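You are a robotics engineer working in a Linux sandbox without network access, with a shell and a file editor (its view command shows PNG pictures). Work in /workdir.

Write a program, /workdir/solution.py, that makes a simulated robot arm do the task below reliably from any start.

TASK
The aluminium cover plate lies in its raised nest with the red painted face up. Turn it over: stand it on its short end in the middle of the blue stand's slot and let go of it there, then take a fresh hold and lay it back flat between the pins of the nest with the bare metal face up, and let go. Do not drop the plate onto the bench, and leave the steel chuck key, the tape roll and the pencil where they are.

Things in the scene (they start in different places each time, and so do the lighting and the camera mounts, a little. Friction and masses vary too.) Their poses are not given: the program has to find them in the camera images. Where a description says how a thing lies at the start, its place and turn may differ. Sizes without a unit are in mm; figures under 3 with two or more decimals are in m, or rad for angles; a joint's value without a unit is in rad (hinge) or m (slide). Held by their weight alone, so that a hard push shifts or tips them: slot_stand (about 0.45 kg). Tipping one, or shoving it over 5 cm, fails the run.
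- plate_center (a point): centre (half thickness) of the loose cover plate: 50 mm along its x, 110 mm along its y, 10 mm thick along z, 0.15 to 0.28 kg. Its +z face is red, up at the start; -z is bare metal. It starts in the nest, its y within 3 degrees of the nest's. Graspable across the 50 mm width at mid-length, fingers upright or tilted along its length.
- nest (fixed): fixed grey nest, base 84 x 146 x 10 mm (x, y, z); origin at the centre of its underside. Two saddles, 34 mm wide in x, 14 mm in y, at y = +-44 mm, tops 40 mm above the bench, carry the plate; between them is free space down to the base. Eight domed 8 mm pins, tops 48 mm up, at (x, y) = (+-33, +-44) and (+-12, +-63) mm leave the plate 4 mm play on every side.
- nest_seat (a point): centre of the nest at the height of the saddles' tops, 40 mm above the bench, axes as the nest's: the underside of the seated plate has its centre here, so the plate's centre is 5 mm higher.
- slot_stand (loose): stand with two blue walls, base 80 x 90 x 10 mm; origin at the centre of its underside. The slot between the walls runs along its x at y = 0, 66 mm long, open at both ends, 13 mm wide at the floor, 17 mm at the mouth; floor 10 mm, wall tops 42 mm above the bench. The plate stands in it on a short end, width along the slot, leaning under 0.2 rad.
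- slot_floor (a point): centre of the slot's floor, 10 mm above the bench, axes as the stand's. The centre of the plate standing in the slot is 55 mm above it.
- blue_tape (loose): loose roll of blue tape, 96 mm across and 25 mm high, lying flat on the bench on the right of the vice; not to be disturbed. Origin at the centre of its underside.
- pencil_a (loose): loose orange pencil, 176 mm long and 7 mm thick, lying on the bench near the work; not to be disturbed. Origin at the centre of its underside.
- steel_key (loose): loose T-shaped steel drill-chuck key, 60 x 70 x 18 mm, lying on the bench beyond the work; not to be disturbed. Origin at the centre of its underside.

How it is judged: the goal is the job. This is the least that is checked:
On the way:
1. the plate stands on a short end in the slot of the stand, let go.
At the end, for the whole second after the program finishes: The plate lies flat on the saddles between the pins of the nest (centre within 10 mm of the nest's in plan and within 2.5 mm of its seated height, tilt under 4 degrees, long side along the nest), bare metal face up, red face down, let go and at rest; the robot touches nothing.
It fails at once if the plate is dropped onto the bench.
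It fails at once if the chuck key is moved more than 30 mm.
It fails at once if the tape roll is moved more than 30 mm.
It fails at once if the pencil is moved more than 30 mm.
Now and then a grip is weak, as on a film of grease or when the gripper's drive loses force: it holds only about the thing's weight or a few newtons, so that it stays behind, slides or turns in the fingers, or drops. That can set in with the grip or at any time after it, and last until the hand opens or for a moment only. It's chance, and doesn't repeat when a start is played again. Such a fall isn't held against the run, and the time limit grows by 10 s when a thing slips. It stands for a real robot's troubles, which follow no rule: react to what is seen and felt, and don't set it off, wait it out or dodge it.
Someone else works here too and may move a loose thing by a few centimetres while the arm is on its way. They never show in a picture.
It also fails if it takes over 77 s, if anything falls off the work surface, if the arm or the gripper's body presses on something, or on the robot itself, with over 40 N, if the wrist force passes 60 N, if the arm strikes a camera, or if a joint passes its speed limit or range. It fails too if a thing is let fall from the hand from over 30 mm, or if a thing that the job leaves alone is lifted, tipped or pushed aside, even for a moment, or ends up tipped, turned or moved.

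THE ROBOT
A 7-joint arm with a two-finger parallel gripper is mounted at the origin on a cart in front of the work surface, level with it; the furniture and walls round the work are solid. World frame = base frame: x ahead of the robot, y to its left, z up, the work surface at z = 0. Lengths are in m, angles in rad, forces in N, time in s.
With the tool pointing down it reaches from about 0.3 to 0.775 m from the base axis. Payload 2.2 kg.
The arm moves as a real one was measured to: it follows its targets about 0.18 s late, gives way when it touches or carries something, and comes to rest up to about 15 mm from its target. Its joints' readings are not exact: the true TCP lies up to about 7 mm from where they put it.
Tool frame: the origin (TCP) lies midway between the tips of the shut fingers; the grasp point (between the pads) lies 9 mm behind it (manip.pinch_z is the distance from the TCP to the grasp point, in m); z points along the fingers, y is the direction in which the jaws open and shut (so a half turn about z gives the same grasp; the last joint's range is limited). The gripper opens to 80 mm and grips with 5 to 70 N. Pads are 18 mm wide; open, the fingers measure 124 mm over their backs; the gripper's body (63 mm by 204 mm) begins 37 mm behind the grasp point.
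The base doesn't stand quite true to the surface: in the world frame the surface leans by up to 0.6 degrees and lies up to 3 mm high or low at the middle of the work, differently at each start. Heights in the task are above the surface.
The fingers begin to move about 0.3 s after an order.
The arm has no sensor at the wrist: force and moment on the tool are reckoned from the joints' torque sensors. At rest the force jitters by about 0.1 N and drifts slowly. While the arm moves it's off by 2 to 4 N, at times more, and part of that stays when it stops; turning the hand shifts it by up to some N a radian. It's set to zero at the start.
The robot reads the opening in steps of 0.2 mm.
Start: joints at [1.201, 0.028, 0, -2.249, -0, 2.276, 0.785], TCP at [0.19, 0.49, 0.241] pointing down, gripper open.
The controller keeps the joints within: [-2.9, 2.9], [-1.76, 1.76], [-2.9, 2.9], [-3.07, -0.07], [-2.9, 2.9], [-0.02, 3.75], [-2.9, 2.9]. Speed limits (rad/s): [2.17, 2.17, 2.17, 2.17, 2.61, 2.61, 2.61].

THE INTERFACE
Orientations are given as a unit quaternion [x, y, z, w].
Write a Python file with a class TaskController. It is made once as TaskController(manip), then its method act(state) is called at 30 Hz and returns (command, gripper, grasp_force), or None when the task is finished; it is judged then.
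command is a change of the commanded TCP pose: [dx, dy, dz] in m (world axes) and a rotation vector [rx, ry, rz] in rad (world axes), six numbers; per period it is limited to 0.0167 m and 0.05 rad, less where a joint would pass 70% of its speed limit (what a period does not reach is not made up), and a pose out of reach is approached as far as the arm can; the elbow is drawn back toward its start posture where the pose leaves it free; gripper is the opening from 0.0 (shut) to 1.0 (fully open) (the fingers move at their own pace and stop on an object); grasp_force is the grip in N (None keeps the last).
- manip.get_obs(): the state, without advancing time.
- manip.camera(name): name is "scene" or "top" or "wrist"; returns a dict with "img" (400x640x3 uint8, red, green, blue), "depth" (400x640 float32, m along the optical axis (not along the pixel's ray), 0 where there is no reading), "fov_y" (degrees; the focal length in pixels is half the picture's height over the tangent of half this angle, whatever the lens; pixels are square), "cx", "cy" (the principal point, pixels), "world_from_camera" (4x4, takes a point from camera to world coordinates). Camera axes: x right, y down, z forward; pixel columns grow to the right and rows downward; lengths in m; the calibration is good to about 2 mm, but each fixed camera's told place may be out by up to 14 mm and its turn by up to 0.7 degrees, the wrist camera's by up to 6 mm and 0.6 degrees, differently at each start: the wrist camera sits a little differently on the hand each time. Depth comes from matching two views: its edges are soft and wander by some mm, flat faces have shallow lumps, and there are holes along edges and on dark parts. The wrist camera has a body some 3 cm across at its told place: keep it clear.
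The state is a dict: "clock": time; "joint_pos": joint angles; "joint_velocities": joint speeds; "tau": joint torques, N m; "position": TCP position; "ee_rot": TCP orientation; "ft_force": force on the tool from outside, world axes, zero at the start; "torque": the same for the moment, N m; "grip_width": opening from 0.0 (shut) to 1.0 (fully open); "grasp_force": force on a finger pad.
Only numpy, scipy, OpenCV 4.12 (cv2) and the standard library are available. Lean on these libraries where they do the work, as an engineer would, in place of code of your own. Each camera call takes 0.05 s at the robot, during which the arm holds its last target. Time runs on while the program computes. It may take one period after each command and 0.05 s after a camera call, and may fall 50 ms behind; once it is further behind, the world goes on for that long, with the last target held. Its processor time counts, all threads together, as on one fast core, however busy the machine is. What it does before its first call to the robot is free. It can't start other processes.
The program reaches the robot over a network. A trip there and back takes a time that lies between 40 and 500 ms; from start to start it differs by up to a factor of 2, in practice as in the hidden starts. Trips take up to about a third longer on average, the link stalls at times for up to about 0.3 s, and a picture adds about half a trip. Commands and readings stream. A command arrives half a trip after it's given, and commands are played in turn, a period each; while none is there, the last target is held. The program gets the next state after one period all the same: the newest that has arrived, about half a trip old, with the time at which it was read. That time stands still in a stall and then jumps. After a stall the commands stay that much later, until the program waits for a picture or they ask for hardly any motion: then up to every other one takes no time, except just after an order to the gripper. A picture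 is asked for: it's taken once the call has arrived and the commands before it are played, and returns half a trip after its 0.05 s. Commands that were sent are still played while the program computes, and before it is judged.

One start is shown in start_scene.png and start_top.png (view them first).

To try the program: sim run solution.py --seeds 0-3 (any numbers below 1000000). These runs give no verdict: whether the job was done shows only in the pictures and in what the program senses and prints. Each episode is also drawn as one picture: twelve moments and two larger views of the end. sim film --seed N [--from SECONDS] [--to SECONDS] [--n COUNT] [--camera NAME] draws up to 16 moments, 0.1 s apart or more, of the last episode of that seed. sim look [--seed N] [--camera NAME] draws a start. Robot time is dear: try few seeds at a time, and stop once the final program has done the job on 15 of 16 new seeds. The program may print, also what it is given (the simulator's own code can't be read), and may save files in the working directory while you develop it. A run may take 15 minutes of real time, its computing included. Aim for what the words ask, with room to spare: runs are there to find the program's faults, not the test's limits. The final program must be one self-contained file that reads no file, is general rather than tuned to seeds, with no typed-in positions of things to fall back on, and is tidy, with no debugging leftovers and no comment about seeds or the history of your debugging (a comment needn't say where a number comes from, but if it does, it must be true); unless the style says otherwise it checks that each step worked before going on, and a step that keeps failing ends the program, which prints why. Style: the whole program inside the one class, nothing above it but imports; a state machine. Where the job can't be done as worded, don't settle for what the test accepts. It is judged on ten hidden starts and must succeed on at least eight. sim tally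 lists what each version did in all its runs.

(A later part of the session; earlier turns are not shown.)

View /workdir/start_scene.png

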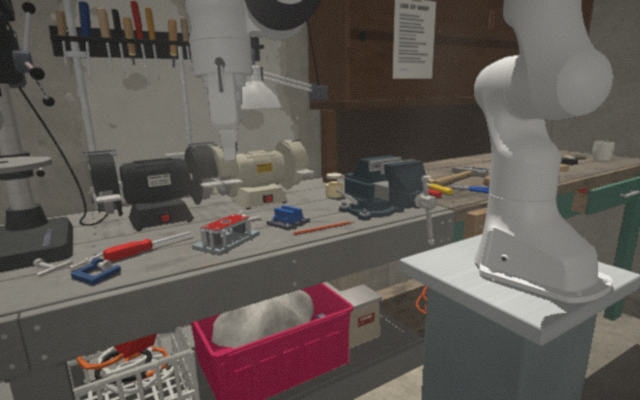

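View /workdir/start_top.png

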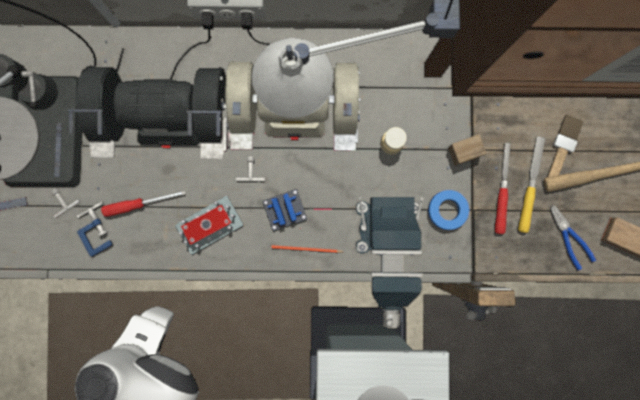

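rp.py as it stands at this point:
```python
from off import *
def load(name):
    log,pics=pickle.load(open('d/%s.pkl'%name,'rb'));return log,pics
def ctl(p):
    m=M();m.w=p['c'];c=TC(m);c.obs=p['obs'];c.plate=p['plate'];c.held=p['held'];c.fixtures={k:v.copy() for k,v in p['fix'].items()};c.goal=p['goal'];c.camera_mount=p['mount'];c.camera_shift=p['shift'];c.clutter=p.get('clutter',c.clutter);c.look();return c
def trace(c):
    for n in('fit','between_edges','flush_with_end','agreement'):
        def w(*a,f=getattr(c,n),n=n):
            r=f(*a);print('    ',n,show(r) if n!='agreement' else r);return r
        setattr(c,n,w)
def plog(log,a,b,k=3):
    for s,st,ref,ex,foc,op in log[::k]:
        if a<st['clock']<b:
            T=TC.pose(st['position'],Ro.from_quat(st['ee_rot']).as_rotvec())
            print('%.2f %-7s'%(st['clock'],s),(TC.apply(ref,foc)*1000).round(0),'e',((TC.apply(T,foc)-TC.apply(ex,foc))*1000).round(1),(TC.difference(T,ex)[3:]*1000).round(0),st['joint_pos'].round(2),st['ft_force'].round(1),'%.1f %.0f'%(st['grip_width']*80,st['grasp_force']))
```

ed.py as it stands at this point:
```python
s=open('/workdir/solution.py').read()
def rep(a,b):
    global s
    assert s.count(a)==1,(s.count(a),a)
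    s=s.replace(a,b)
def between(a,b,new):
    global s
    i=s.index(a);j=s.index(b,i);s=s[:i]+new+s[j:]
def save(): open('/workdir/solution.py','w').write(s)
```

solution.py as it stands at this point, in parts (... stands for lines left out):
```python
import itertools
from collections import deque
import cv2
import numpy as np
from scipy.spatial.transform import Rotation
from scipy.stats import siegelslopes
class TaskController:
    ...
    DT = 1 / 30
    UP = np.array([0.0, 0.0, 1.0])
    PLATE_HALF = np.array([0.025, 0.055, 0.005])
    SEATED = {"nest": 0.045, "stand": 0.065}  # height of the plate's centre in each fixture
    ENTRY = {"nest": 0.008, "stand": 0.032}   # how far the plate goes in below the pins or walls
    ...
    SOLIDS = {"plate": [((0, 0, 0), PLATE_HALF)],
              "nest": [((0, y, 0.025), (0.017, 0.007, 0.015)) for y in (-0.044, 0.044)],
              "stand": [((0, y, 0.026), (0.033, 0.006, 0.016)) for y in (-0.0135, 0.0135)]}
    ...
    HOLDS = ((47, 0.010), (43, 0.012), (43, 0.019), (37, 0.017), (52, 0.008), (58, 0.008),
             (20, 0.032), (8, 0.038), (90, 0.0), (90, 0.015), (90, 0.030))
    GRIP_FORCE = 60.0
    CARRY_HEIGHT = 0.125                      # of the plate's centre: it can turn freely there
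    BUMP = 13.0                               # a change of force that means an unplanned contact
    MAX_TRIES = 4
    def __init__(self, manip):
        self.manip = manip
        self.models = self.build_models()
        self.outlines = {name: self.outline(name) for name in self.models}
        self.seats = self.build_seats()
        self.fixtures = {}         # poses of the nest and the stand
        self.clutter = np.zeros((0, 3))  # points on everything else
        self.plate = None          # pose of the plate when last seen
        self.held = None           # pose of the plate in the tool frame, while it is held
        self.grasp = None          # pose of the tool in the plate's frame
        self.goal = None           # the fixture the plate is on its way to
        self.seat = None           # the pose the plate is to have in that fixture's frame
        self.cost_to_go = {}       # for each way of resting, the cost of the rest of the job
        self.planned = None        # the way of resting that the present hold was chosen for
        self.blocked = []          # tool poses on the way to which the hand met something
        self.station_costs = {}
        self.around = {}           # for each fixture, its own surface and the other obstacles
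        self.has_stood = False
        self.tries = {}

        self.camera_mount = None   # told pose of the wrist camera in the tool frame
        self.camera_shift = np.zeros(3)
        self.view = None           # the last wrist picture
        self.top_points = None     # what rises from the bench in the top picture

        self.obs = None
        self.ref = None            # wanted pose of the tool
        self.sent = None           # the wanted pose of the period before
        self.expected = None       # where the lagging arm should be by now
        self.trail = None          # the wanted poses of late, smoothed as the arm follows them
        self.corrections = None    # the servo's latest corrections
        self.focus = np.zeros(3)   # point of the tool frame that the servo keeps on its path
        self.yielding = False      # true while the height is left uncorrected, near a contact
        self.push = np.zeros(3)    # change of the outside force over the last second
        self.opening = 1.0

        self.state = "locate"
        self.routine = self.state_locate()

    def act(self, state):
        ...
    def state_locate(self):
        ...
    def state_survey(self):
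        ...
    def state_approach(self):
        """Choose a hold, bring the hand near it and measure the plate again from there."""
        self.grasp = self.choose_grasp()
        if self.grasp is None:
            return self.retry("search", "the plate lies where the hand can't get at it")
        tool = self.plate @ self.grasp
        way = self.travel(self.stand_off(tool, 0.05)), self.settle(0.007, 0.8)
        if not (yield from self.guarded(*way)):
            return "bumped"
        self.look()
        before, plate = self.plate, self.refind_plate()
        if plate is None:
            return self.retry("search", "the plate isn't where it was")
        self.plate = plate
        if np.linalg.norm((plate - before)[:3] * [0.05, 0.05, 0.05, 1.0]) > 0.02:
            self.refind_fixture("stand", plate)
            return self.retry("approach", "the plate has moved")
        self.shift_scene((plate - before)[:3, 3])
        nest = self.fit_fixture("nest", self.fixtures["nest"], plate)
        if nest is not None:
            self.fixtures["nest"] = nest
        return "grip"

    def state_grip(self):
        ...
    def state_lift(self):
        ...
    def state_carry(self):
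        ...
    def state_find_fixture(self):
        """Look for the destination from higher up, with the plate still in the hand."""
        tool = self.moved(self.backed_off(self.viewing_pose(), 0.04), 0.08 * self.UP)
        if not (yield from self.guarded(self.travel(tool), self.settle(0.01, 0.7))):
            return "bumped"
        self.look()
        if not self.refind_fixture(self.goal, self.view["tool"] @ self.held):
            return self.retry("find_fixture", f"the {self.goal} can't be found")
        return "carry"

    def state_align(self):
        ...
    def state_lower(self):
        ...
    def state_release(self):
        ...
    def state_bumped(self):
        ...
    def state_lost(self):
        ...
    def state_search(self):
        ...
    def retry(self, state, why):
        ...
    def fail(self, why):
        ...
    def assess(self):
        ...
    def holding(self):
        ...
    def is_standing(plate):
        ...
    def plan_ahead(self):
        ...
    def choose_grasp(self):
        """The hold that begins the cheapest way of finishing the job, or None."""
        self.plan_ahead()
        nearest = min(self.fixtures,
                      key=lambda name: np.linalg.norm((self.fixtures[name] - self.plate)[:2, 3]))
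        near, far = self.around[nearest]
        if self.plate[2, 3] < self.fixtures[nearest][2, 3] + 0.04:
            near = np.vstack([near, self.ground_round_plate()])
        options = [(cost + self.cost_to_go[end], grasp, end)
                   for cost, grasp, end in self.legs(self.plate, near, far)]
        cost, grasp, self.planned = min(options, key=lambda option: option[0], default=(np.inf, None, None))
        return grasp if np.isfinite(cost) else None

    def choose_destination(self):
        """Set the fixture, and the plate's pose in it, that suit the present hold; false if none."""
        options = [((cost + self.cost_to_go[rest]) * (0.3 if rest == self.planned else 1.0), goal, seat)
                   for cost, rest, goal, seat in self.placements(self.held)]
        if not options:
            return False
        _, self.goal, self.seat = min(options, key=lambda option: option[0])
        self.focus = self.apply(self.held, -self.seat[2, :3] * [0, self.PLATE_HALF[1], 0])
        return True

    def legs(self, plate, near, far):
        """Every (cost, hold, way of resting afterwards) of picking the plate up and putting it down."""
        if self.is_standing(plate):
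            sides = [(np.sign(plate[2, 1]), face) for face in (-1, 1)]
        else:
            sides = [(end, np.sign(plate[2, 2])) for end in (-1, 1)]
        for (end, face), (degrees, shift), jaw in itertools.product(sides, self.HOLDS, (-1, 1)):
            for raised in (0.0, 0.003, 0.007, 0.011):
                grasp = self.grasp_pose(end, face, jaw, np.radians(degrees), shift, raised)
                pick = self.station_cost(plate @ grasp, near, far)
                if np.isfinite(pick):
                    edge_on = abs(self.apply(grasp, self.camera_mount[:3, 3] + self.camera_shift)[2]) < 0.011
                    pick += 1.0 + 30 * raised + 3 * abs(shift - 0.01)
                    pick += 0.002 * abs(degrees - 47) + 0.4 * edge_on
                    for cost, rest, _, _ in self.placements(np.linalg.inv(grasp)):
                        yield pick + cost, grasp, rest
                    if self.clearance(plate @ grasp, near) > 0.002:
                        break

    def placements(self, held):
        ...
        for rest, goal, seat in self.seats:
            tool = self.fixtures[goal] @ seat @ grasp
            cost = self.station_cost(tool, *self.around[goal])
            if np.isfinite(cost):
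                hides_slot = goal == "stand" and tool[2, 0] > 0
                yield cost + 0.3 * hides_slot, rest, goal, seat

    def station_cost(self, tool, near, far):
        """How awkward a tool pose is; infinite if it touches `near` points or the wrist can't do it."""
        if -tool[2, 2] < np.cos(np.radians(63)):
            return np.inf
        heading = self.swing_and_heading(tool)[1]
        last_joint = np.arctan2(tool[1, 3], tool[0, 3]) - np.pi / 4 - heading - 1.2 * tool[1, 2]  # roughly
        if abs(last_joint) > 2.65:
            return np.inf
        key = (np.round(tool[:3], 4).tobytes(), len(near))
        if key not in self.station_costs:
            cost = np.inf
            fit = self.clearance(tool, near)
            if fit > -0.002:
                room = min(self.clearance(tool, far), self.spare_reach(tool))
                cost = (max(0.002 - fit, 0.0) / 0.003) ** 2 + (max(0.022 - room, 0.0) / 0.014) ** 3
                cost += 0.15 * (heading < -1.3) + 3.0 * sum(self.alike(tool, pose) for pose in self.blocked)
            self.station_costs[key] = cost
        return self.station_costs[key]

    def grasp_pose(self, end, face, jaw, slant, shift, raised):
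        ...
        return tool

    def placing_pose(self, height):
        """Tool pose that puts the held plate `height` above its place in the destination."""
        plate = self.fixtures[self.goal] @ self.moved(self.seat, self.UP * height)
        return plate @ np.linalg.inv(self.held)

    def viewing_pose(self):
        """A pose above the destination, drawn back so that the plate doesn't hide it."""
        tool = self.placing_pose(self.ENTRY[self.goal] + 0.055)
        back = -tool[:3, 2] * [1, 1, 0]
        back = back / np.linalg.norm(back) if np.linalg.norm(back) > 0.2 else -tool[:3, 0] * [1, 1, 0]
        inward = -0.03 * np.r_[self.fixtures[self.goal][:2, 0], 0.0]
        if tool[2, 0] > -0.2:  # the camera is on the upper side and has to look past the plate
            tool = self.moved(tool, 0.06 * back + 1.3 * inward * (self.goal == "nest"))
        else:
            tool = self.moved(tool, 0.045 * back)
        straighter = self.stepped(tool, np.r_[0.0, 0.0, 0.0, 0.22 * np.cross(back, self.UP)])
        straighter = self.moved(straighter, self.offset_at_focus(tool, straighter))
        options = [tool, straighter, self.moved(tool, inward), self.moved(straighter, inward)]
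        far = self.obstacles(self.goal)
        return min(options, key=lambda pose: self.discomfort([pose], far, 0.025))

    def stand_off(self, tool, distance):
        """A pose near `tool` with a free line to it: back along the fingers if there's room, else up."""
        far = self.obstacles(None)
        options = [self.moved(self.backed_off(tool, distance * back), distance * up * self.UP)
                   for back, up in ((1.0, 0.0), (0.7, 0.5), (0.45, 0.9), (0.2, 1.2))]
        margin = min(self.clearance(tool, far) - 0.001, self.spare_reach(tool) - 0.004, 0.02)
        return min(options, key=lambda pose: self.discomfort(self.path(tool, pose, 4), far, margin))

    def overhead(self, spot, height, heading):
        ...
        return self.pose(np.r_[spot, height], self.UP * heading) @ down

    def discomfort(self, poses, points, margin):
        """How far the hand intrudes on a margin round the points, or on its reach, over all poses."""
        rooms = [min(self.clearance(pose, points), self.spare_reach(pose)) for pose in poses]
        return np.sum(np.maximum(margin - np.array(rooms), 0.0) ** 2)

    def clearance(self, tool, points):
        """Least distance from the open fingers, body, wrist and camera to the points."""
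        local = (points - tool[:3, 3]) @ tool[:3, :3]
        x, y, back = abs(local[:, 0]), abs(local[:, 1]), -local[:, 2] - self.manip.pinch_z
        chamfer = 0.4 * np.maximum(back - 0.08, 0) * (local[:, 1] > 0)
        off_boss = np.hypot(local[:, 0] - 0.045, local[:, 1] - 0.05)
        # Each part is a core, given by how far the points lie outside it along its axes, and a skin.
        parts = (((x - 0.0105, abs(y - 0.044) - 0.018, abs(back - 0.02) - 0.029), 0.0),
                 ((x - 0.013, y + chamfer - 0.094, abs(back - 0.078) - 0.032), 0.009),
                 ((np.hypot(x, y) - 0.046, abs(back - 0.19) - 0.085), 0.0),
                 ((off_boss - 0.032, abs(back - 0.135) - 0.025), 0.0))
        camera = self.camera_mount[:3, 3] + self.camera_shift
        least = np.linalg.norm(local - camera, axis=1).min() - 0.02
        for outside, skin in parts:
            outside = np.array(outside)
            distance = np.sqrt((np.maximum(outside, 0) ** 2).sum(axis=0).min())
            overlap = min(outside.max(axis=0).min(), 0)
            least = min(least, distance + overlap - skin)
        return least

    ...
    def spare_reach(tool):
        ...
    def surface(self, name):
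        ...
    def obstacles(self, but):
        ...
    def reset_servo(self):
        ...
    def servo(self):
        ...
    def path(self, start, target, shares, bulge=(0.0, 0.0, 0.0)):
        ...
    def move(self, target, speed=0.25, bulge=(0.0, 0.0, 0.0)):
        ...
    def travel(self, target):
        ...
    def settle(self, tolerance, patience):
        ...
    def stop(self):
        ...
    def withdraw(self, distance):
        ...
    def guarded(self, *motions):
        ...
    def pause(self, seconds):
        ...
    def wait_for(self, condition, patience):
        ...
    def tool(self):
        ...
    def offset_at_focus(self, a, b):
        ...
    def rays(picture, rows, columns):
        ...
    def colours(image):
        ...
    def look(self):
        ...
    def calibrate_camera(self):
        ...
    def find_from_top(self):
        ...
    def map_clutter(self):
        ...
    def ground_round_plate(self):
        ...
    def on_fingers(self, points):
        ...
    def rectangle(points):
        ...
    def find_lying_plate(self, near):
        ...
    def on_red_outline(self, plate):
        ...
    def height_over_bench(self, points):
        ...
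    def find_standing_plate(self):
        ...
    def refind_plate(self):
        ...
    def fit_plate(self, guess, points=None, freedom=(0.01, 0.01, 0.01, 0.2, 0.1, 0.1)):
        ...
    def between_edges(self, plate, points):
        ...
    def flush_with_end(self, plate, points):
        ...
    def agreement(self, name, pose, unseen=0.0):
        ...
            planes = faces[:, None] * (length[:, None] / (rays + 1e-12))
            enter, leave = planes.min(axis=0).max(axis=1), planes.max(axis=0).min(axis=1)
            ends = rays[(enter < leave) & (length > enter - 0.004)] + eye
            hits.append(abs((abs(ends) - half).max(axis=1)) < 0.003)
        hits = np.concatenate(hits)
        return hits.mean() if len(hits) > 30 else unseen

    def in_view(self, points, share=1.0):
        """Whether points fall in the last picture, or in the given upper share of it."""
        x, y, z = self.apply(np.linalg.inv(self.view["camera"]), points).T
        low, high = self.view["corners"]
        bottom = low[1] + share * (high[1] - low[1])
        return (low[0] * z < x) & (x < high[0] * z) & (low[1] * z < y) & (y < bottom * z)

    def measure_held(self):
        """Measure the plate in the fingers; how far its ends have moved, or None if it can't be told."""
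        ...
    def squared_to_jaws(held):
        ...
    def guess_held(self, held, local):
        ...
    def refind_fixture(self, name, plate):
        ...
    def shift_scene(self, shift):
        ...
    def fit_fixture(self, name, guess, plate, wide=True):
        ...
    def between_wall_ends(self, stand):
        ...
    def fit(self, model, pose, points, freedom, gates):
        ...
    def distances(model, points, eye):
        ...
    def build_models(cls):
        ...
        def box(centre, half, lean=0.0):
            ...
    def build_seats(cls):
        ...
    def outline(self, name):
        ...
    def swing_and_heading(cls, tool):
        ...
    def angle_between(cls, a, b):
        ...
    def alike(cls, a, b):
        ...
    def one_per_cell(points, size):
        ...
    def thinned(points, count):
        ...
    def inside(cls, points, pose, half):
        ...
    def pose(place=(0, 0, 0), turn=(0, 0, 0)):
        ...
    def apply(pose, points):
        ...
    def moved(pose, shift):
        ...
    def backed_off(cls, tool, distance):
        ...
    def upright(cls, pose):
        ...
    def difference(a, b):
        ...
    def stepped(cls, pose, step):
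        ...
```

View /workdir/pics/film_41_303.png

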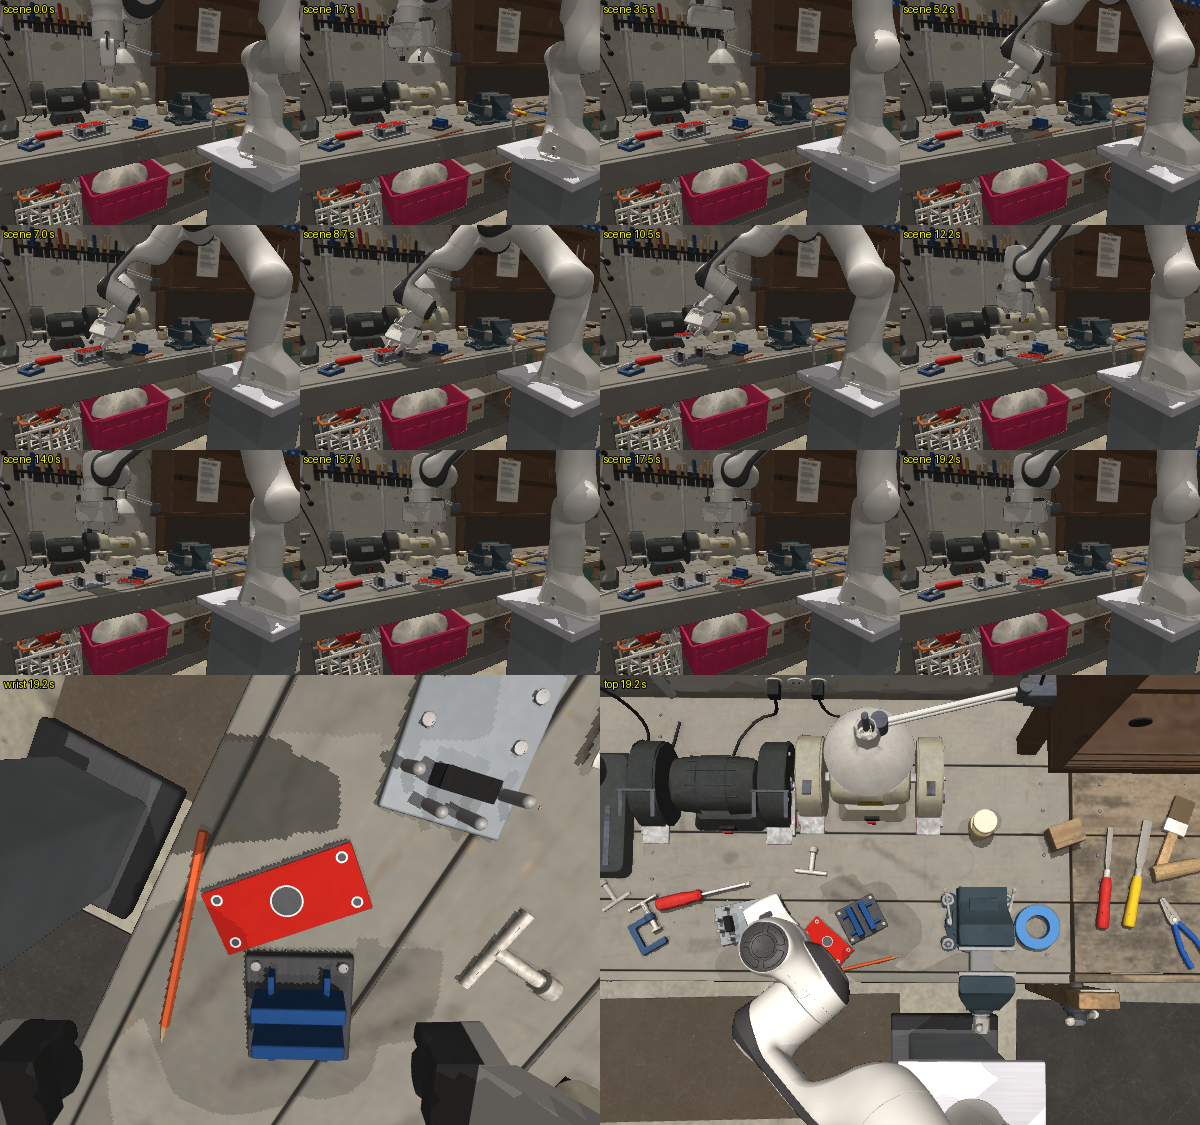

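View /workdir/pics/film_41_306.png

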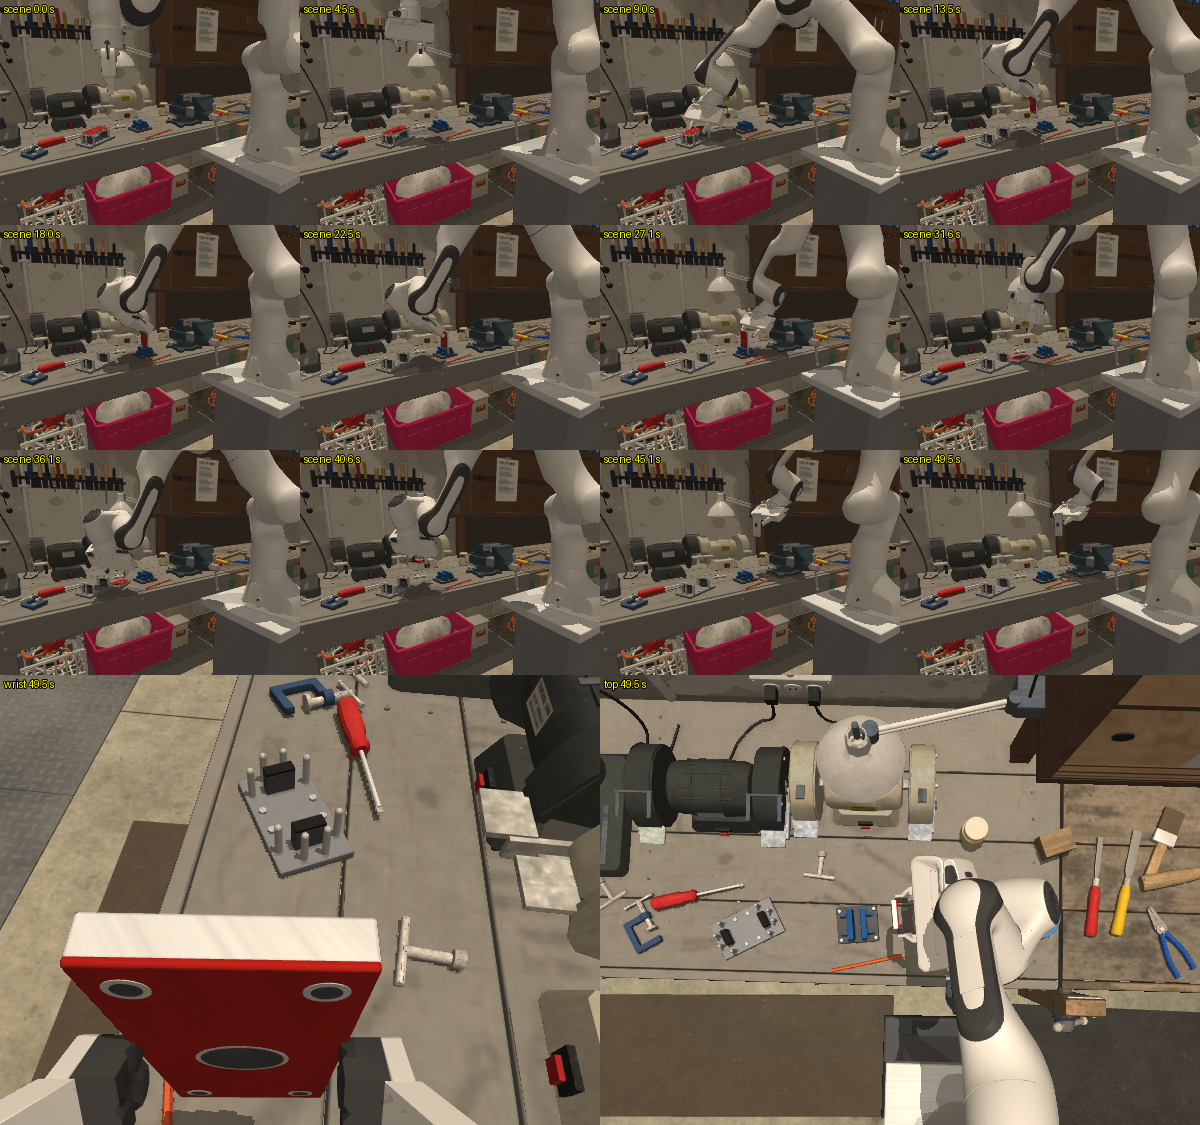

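```bash
cd /workdir && cat vw.py; python3 -c "
from rp import *
log,p=load('r_406711')
for i,q in enumerate(p): print(i,q['state'],round(q['obs']['clock'],1))
"; python3 vw.py r_406711 12 13 14 15; cat > t10.py <<'E'
from rp import *
log,pics=load('r_407697');p=pics[-1];c=ctl(p);print(show(c.plate),[show(v) for v in c.fixtures.values()])
c.plan_ahead();print(c.cost_to_go)
near,far=c.around['stand'];g=c.ground_round_plate();print(len(g),np.percentile(g[:,2],[5,50,95]))
import itertools
for end,(deg,sh),jaw in itertools.product((-1,1),c.HOLDS,(-1,1)):
    o=[]
    for r in (0,.003,.007,.011):
        G=c.grasp_pose(end,1,jaw,np.radians(deg),sh,r);T=c.plate@G
        o.append('%3d/%3d/%3d %.1f'%(1000*c.clearance(T,near),1000*c.clearance(T,g),1000*c.clearance(T,far),c.station_cost(T,np.vstack([near,g]),far)))
    print(end,deg,sh,jaw,o,len(list(c.placements(np.linalg.inv(G)))))
E
python3 t10.py
```

View /workdir/d/f.png

```text
from k import *
import sys
log,pics=pickle.load(open('d/%s.pkl'%sys.argv[1],'rb'))
print([(i,p['state'],round(p['obs']['clock'],1)) for i,p in enumerate(pics)])
rows=[]
for i in map(int,sys.argv[2:]):
    c=pics[i]['c'];P=pts(c);h=cv2.applyColorMap(np.clip((P[...,2]+.01)/.16*255,0,255).astype('u1'),cv2.COLORMAP_TURBO);h[c['depth']==0]=0
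    rows.append(np.hstack([c['img'][...,::-1],h]))
if rows: cv2.imwrite('d/f.png',np.vstack(rows))
0 locate 0.0
1 locate 0.0
2 survey 3.0
3 approach 6.1
4 lift 10.3
5 carry 13.5
6 align 16.5
7 release 22.2
8 approach 25.9
9 lift 29.9
10 search 33.3
11 approach 35.7
12 lift 40.0
13 carry 43.2
14 find_fixture 45.3
15 find_fixture 46.1
16 find_fixture 47.0
17 find_fixture 47.8
[(0, 'locate', 0.0), (1, 'locate', 0.0), (2, 'survey', 3.0), (3, 'approach', 6.1), (4, 'lift', 10.3), (5, 'carry', 13.5), (6, 'align', 16.5), (7, 'release', 22.2), (8, 'approach', 25.9), (9, 'lift', 29.9), (10, 'search', 33.3), (11, 'approach', 35.7), (12, 'lift', 40.0), (13, 'carry', 43.2), (14, 'find_fixture', 45.3), (15, 'find_fixture', 46.1), (16, 'find_fixture', 47.0), (17, 'find_fixture', 47.8)]
[414.7 315.4   4.6] rot [  0.8  -0.3 -41.2] ['[463.9 485.1  -1.7] rot [-0.  -1.  12.7]', '[465.  241.7   0.1] rot [-0.2 -0.8 28.9]']
{('nest', 1): np.float64(2.0), ('stand', -1): np.float64(1.0), ('stand', 1): np.float64(1.0), ('nest', -1): np.float64(2.0)}
2839 [-0.0063  0.0008  0.0374]
-1 47 0.01 -1 ['-18/-14/ 79 inf', '-15/-12/ 79 inf', '-12/-10/ 79 inf', '-10/ -7/ 79 inf'] 3
-1 47 0.01 1 ['-18/-14/ 79 inf', '-15/-12/ 79 inf', '-12/-10/ 79 inf', '-10/ -7/ 79 inf'] 3
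-1 43 0.012 -1 ['-19/-17/ 81 inf', '-17/-15/ 81 inf', '-14/-13/ 81 inf', '-11/-10/ 82 inf'] 3
-1 43 0.012 1 ['-19/-17/ 81 inf', '-17/-15/ 81 inf', '-14/-13/ 81 inf', '-11/-10/ 82 inf'] 3
-1 43 0.019 -1 ['-16/-13/ 79 inf', '-14/-11/ 80 inf', '-12/ -9/ 81 inf', '-10/ -7/ 82 inf'] 3
-1 43 0.019 1 ['-16/-13/ 79 inf', '-14/-11/ 80 inf', '-12/ -9/ 81 inf', '-10/ -7/ 82 inf'] 3
-1 37 0.017 -1 ['-16/-14/ 71 inf', '-15/-12/ 71 inf', '-13/-10/ 71 inf', '-12/ -9/ 72 inf'] 3
-1 37 0.017 1 ['-16/-14/ 71 inf', '-15/-12/ 71 inf', '-13/-10/ 71 inf', '-12/ -9/ 72 inf'] 3
-1 52 0.008 -1 ['-14/-13/ 77 inf', '-12/-11/ 77 inf', '-10/-10/ 77 inf', ' -6/ -6/ 77 inf'] 3
-1 52 0.008 1 ['-14/-13/ 77 inf', '-12/-11/ 77 inf', '-10/-10/ 77 inf', ' -6/ -6/ 77 inf'] 3
-1 58 0.008 -1 ['-12/-11/ 77 inf', '-10/ -9/ 77 inf', ' -7/ -7/ 77 inf', ' -5/ -5/ 77 inf'] 3
-1 58 0.008 1 ['-12/-11/ 77 inf', '-10/ -9/ 77 inf', ' -7/ -7/ 77 inf', ' -5/ -5/ 77 inf'] 3
-1 20 0.032 -1 [' -9/ -9/ 69 inf', '-10/-10/ 68 inf', ' -7/-10/ 66 inf', ' -5/ -8/ 65 inf'] 1
-1 20 0.032 1 [' -9/ -9/ 69 inf', '-10/-10/ 68 inf', ' -7/-10/ 66 inf', ' -5/ -8/ 65 inf'] 2
-1 8 0.038 -1 ['-10/-15/ 76 inf', '-10/-13/ 76 inf', ' -8/-10/ 76 inf', ' -5/ -7/ 75 inf'] 2
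-1 8 0.038 1 ['-10/-15/ 89 inf', '-10/-13/ 91 inf', ' -8/-10/ 92 inf', ' -5/ -7/ 94 inf'] 2
-1 90 0.0 -1 [' -8/-10/ 72 inf', ' -8/-10/ 72 inf', ' -7/ -7/ 72 inf', ' -3/ -3/ 72 inf'] 1
-1 90 0.0 1 [' -8/-10/ 54 inf', ' -8/-10/ 56 inf', ' -7/ -7/ 58 inf', ' -3/ -3/ 61 inf'] 1
-1 90 0.015 -1 [' -9/ -9/ 86 inf', ' -9/ -9/ 87 inf', ' -7/ -7/ 87 inf', ' -3/ -3/ 87 inf'] 1
-1 90 0.015 1 [' -9/ -9/ 63 inf', ' -9/ -9/ 65 inf', ' -7/ -7/ 67 inf', ' -3/ -3/ 70 inf'] 1
-1 90 0.03 -1 ['-10/-10/100 inf', '-10/-10/101 inf', ' -7/-10/102 inf', ' -3/-10/102 inf'] 1
-1 90 0.03 1 ['-10/-10/ 74 inf', '-10/-10/ 75 inf', ' -7/-10/ 78 inf', ' -3/-10/ 80 inf'] 1
1 47 0.01 -1 ['-10/ -9/ 11 inf', '-10/ -9/ 14 inf', ' -7/ -6/ 18 inf', ' -5/ -5/ 22 inf'] 3
1 47 0.01 1 ['-10/ -9/  5 inf', '-10/ -9/  7 inf', ' -7/ -6/  9 inf', ' -5/ -5/ 11 inf'] 3
1 43 0.012 -1 [' -9/ -9/  5 inf', ' -8/ -9/  8 inf', ' -7/ -6/ 11 inf', ' -4/ -4/ 15 inf'] 3
1 43 0.012 1 [' -9/ -9/  1 inf', ' -8/ -9/  2 inf', ' -7/ -6/  3 inf', ' -4/ -4/  5 inf'] 3
1 43 0.019 -1 [' -7/ -8/  4 inf', ' -7/ -7/  6 inf', ' -7/ -6/  8 inf', ' -4/ -4/ 12 inf'] 3
1 43 0.019 1 [' -7/ -8/ -2 inf', ' -7/ -7/ -1 inf', ' -7/ -6/  0 inf', ' -4/ -4/  3 inf'] 3
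1 37 0.017 -1 [' -7/ -8/ -5 inf', ' -7/ -7/ -3 inf', ' -6/ -6/  0 inf', ' -3/ -5/  2 inf'] 3
1 37 0.017 1 [' -7/-16/ -5 inf', ' -7/-13/ -3 inf', ' -6/-11/ -1 inf', ' -3/ -7/ -1 inf'] 3
1 52 0.008 -1 ['-10/ -9/ 21 inf', ' -8/ -9/ 23 inf', ' -6/ -7/ 27 inf', ' -3/ -4/ 30 inf'] 3
1 52 0.008 1 ['-10/ -9/ 12 inf', ' -8/ -9/ 12 inf', ' -6/ -7/ 11 inf', ' -3/ -4/ 11 inf'] 3
1 58 0.008 -1 ['-10/ -9/ 31 inf', ' -8/ -9/ 34 inf', ' -6/ -6/ 38 inf', ' -4/ -5/ 41 inf'] 3
1 58 0.008 1 ['-10/ -9/ 12 inf', ' -8/ -9/ 12 inf', ' -6/ -6/ 13 inf', ' -4/ -5/ 13 inf'] 3
1 20 0.032 -1 [' -4/-21/-27 inf', ' -4/-21/-25 inf', ' -4/-20/-23 inf', ' -4/-21/-21 inf'] 2
1 20 0.032 1 [' -4/-21/-27 inf', ' -4/-21/-25 inf', ' -4/-20/-23 inf', ' -4/-21/-21 inf'] 1
1 8 0.038 -1 [' -2/-21/-21 inf', ' -2/-21/-22 inf', ' -1/-21/-23 inf', '  0/-21/-24 inf'] 2
1 8 0.038 1 [' -2/-21/-21 inf', ' -2/-21/-22 inf', ' -1/-21/-23 inf', '  0/-21/-24 inf'] 2
1 90 0.0 -1 [' -8/-10/ 72 inf', ' -8/-10/ 72 inf', ' -7/ -7/ 72 inf', ' -3/ -3/ 72 inf'] 1
1 90 0.0 1 [' -8/-10/ 54 inf', ' -8/-10/ 56 inf', ' -7/ -7/ 58 inf', ' -3/ -3/ 61 inf'] 1
1 90 0.015 -1 [' -7/ -9/ 57 inf', ' -7/ -9/ 57 inf', ' -7/ -6/ 57 inf', ' -3/ -3/ 57 inf'] 1
1 90 0.015 1 [' -7/ -9/ 47 inf', ' -7/ -9/ 49 inf', ' -7/ -6/ 52 inf', ' -3/ -3/ 55 inf'] 1
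1 90 0.03 -1 [' -4/ -5/ 42 inf', ' -4/ -5/ 42 inf', ' -4/ -4/ 42 inf', ' -3/ -1/ 42 inf'] 1
1 90 0.03 1 [' -4/ -5/ 41 inf', ' -4/ -5/ 42 inf', ' -4/ -4/ 42 inf', ' -3/ -1/ 42 inf'] 1
```

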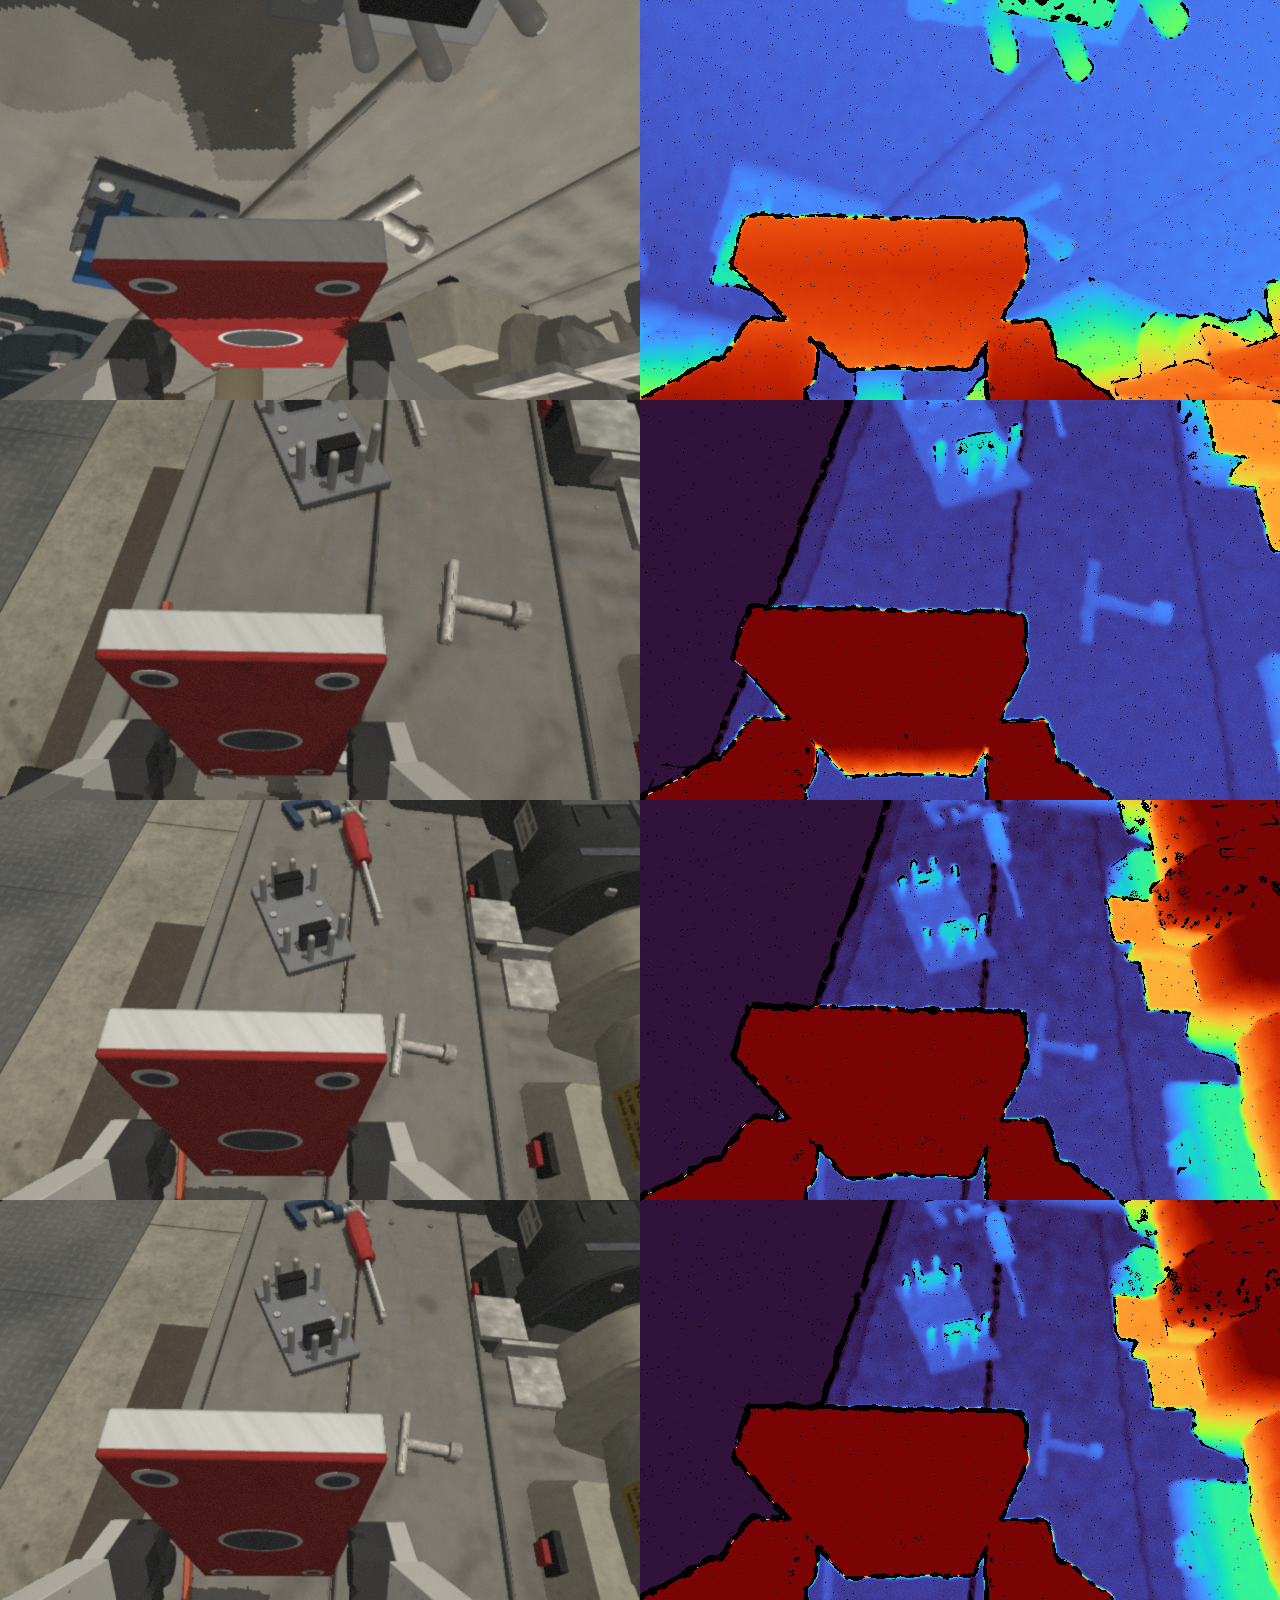

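```bash
cd /workdir && cat > t11.py <<'E'
from rp import *
log,pics=load('r_407697');c=ctl(pics[-1])
P=c.apply(np.linalg.inv(c.view['tool']),c.view['points']);P=P[(abs(P[:,0])<.02)&(P[:,2]<.006)]
for z in np.arange(0,-.045,-.004):
    q=P[abs(P[:,2]-z)<.002]
    print(round(z*1000),[(np.percentile(abs(q[q[:,1]*s>0,1]),[1,99.5])*1000).round(1) if (q[:,1]*s>0).sum()>5 else None for s in(-1,1)])
print(c.view['corners'],show(c.camera_mount))
def share(c,tool,goal):
    pts=c.surface(goal);pts=pts[pts[:,2]>c.fixtures[goal][2,3]+.038]
    cam=tool@c.moved(c.camera_mount,c.camera_shift)
    x,y,z=c.apply(np.linalg.inv(cam),pts).T;lo,hi=c.view['corners']
    ok=(lo[0]*z<x)&(x<hi[0]*z)&(lo[1]*z<y)&(y<hi[1]*z)
    rays=cam[:3,3]+np.linspace(0,1,60)[:,None,None]*(pts-cam[:3,3])
    hid=c.inside(rays,tool@c.held,c.PLATE_HALF+.002).any(0)|c.inside(rays,tool@c.pose([0,0,-.02]),[.01,.045,.02]).any(0)
    return (ok&~hid).mean().round(2)
for f in sorted(glob.glob('d/r_*.pkl'),key=os.path.getmtime)[-16:]:
    log,pics=pickle.load(open(f,'rb'));o=[]
    for p in pics:
        if p['state'] in('carry','find_fixture'):
            c=ctl(p);T=c.view['tool'];o.append('%s%s %.2f'%(p['goal'][0],'+' if T[2,0]>-.2 else '-',share(c,T,p['goal'])))
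    print(f,o)
E
sed -i '1a import os' t11.py; python3 t11.py
```

```text
0 [array([40.6, 42.7]), array([40.3, 43.8])]
-4 [array([40. , 53.4]), array([40.3, 53.6])]
-8 [array([40.2, 53.7]), array([40.5, 54.7])]
-12 [array([39.9, 54.1]), array([40.3, 54.2])]
-16 [array([40.2, 53.5]), array([40.1, 53.5])]
-20 [array([44.5, 54.2]), array([42.6, 58.3])]
-24 [array([50.5, 52.5]), array([50.1, 58.4])]
-28 [None, array([52.8, 63.4])]
-32 [None, array([54.9, 63.5])]
-36 [None, None]
-40 [None, None]
-44 [None, None]
(array([-0.7525, -0.474 ,  1.    ]), array([0.7843, 0.4848, 1.    ])) [ 70.8  15.9 -92.7] rot [-19.3  -0.   90. ]
d/r_377197.pkl ['s+ 0.47', 's- 0.44', 'n- 0.73']
d/r_374749.pkl ['s+ 1.00', 's- 0.31', 'n+ 0.34']
d/r_400577.pkl ['s- 0.59', 'n+ 0.07']
d/r_414677.pkl ['s- 1.00', 'n- 0.50']
d/r_390716.pkl ['s- 0.48', 'n- 0.87']
d/r_377133.pkl ['s- 1.00', 'n+ 0.54']
d/r_372261.pkl ['s- 1.00', 'n- 0.89']
d/r_384309.pkl ['s- 1.00', 'n- 0.50']
d/r_380944.pkl ['s- 0.84', 's- 0.26', 'n+ 0.75']
d/r_374829.pkl ['s+ 1.00', 's- 0.15', 'n- 1.00']
d/r_401267.pkl ['s+ 0.59', 's- 0.90', 'n- 1.00']
d/r_388139.pkl ['s- 0.55', 'n- 0.82']
d/r_396494.pkl ['s+ 1.00', 's- 0.91', 'n- 0.66']
d/r_385579.pkl ['s- 0.40', 'n- 0.50']
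d/r_407697.pkl []
d/r_406711.pkl ['s- 1.00', 's+ 0.00', 's+ 0.00', 's+ 0.00', 's+ 0.00', 's+ 0.00']
```

```bash
cd /workdir && cp solution.py sol_v12.py && cat > e23.py <<'E'
from ed import *
rep('''        self.grasp = None          # pose of the tool in the plate's frame
''','''        self.grasp = None          # pose of the tool in the plate's frame
        self.gape = 1.0            # how far open the fingers are as they go round the plate
''')
rep('''        tool = self.plate @ self.grasp
        way =''','''        self.opening = self.gape
        tool = self.plate @ self.grasp
        way =''')
between('''        options = [(cost + self.cost_to_go[end], grasp, end)''','''    def choose_destination''','''        for self.gape in (1.0, 0.8):
            options = [(cost + self.cost_to_go[end], grasp, end)
                       for cost, grasp, end in self.legs(self.plate, near, far, self.gape)]
            cost, grasp, self.planned = min(options, key=lambda option: option[0], default=(np.inf, None, None))
            if np.isfinite(cost):
                return grasp
        return None

''')
rep("def legs(self, plate, near, far):","def legs(self, plate, near, far, gape=1.0):")
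rep("pick = self.station_cost(plate @ grasp, near, far)","pick = self.station_cost(plate @ grasp, near, far, gape)")
rep("if self.clearance(plate @ grasp, near) > 0.002:","if self.clearance(plate @ grasp, near, gape) > 0.002:")
rep("def station_cost(self, tool, near, far):","def station_cost(self, tool, near, far, gape=1.0):")
rep("tobytes(), len(near))","tobytes(), len(near), gape)")
rep("fit = self.clearance(tool, near)","fit = self.clearance(tool, near, gape)")
rep('''    def clearance(self, tool, points):
        """Least distance from the open fingers, body''','''    def clearance(self, tool, points, gape=1.0):
        """Least distance from the fingers as they shut, the body''')
rep('''        parts = (((x - 0.0105, abs(y - 0.044) - 0.018, abs(back - 0.02) - 0.029), 0.0),
''','''        parts = (((x - 0.0105, np.maximum(0.026 - y, y - outer), abs(back - 0.02) - 0.029), 0.0),
''')
rep('''        off_boss =''','''        outer = 0.04 * gape + np.interp(back, [0.008, 0.02], [0.015, 0.022])
        off_boss =''')
between('''    def viewing_pose(self):''','''    def stand_off''','''    def viewing_pose(self, height=0.055, wanted=0.45):
        """A pose above the destination, set off so that the `wanted` share of its top shows."""
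        tool = self.placing_pose(self.ENTRY[self.goal] + height)
        back = -tool[:3, 2] * [1, 1, 0]
        back = back / np.linalg.norm(back) if np.linalg.norm(back) > 0.2 else -tool[:3, 0] * [1, 1, 0]
        inward = -0.03 * np.r_[self.fixtures[self.goal][:2, 0], 0.0]
        if tool[2, 0] > -0.2:  # the camera is on the upper side and has to look past the plate
            tool = self.moved(tool, 0.06 * back + 1.3 * inward * (self.goal == "nest"))
        else:
            tool = self.moved(tool, 0.045 * back)
        straighter = self.stepped(tool, np.r_[0.0, 0.0, 0.0, 0.22 * np.cross(back, self.UP)])
        straighter = self.moved(straighter, self.offset_at_focus(tool, straighter))
        far = self.obstacles(self.goal)
        options = []
        for pose, aside, away in itertools.product((tool, straighter), (0, 1, 2), (0.0, 0.03, 0.06)):
            shift = aside * inward + away * back
            pose = self.moved(pose, shift)
            cost = 2e-3 * max(wanted - self.share_in_sight(pose), 0.0) ** 2 + 1e-4 * np.linalg.norm(shift)
            options.append((cost + self.discomfort([pose], far, 0.025), pose))
        return min(options, key=lambda option: option[0])[1]

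    def share_in_sight(self, tool):
        """How much of the destination's top the camera would see past the plate and the fingers."""
        top = self.surface(self.goal)[self.outlines[self.goal][:, 2] > 0.038]
        top = self.thinned(top, 120)
        camera = tool @ self.moved(self.camera_mount, self.camera_shift)
        sight = np.linspace(camera[:3, 3], top, 50)
        hidden = self.inside(sight, tool @ self.held, self.PLATE_HALF + 0.002)
        hidden |= self.inside(sight, self.backed_off(tool, 0.02), [0.01, 0.045, 0.02])
        return np.mean(self.in_view(top, camera=camera) & ~hidden.any(axis=0))

''')
rep('''    def in_view(self, points, share=1.0):
        """Whether points fall in the last picture, or in the given upper share of it."""
        x, y, z = self.apply(np.linalg.inv(self.view["camera"]), points).T
''','''    def in_view(self, points, share=1.0, camera=None):
        """Whether points fall in the upper `share` of the last picture, or of one taken from `camera`."""
        x, y, z = self.apply(np.linalg.inv(self.view["camera"] if camera is None else camera), points).T
''')
rep("tool = self.moved(self.backed_off(self.viewing_pose(), 0.04), 0.08 * self.UP)","tool = self.viewing_pose(height=0.13, wanted=1.0)")
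save()
E
python3 e23.py; cat > t12.py <<'E'
import os
from rp import *
for f in sorted(glob.glob('d/r_*.pkl'),key=os.path.getmtime)[-16:]:
    log,pics=pickle.load(open(f,'rb'));o=[]
    for p in pics:
        if p['state'] in('carry',):
            c=ctl(p);T=c.view['tool'];rel=np.linalg.inv(c.fixtures[c.goal])@T@c.held
            c.seat=min((s for _,g,s in c.seats if g==c.goal),key=lambda s:c.angle_between(s,rel));c.focus=c.apply(c.held,-c.seat[2,:3]*[0,.055,0])
            t=time.process_time();V=c.viewing_pose();t=time.process_time()-t;V2=c.viewing_pose(.13,1.)
            far=c.obstacles(c.goal)
            o.append('%s%s %.2f>%.2f(%.2f) d%d clr %d>%d %.0fms'%(p['goal'][0],'+' if T[2,0]>-.2 else '-',c.share_in_sight(T),c.share_in_sight(V),c.share_in_sight(V2),1000*np.linalg.norm(c.offset_at_focus(V,c.placing_pose(0))[:2]),1000*c.clearance(T,far),1000*c.clearance(V,far),t*1000))
    print(f,o)
log,pics=load('r_407697');c=ctl(pics[-1]);t=time.process_time();g=c.choose_grasp();print(c.gape,show(g),c.planned,time.process_time()-t)
E
python3 t12.py; python3 t1.py | tail -60 | awk '{print NF}' | sort | uniq -c
```

```text
d/r_377197.pkl ['s+ 0.49>0.49(1.00) d57 clr 54>63 28ms', 's- 0.33>0.63(1.00) d43 clr 43>56 33ms', 'n- 0.73>0.57(1.00) d46 clr 50>62 33ms']
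d/r_374749.pkl ['s+ 1.00>1.00(1.00) d67 clr 37>26 35ms', 's- 0.28>0.53(1.00) d58 clr 31>58 35ms', 'n+ 0.33>0.53(1.00) d72 clr 28>39 39ms']
d/r_400577.pkl ['s- 0.56>1.00(1.00) d46 clr 73>86 37ms', 'n+ 0.08>0.61(0.97) d72 clr 48>81 37ms']
d/r_414677.pkl ['s- 1.00>1.00(1.00) d45 clr 154>154 33ms', 'n- 0.49>0.49(1.00) d46 clr 83>78 27ms']
d/r_390716.pkl ['s- 0.49>0.56(1.00) d46 clr 119>121 32ms', 'n- 0.88>0.89(1.00) d46 clr 40>37 34ms']
d/r_377133.pkl ['s- 1.00>1.00(1.00) d46 clr 100>110 43ms', 'n+ 0.51>0.62(1.00) d70 clr 33>27 34ms']
d/r_372261.pkl ['s- 1.00>1.00(1.00) d45 clr 146>155 34ms', 'n- 0.89>1.00(1.00) d46 clr 55>50 31ms']
d/r_384309.pkl ['s- 1.00>1.00(1.00) d46 clr 127>129 32ms', 'n- 0.49>0.49(1.00) d46 clr 31>27 38ms']
d/r_380944.pkl ['s- 0.87>1.00(1.00) d45 clr 86>93 28ms', 's- 0.19>0.58(1.00) d58 clr 100>124 27ms', 'n+ 0.78>0.78(0.98) d73 clr 52>48 25ms']
d/r_374829.pkl ['s+ 1.00>1.00(1.00) d59 clr 37>35 28ms', 's- 0.11>0.42(1.00) d53 clr 67>58 28ms', 'n- 1.00>1.00(1.00) d46 clr 32>38 27ms']
d/r_401267.pkl ['s+ 0.61>0.49(1.00) d58 clr 66>63 36ms', 's- 0.93>0.84(1.00) d43 clr 43>40 35ms', 'n- 1.00>1.00(1.00) d45 clr 111>107 36ms']
d/r_388139.pkl ['s- 0.54>0.53(1.00) d45 clr 41>40 33ms', 'n- 0.84>0.81(1.00) d45 clr 79>79 36ms']
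d/r_396494.pkl ['s+ 1.00>1.00(1.00) d67 clr 30>27 36ms', 's- 0.93>1.00(1.00) d46 clr 55>51 38ms', 'n- 0.64>0.61(1.00) d46 clr 96>102 38ms']
d/r_385579.pkl ['s- 0.38>0.51(1.00) d45 clr 105>104 34ms', 'n- 0.49>0.49(0.95) d45 clr 87>82 34ms']
d/r_407697.pkl []
d/r_406711.pkl ['s- 1.00>1.00(1.00) d44 clr 78>75 37ms', 's+ 0.00>0.49(1.00) d91 clr 61>43 36ms']
1.0 [ 0.  12.6  5. ] rot [180. -47. -90.] ('stand', 1) 0.2560077759999997
     55 6
      5 8
```

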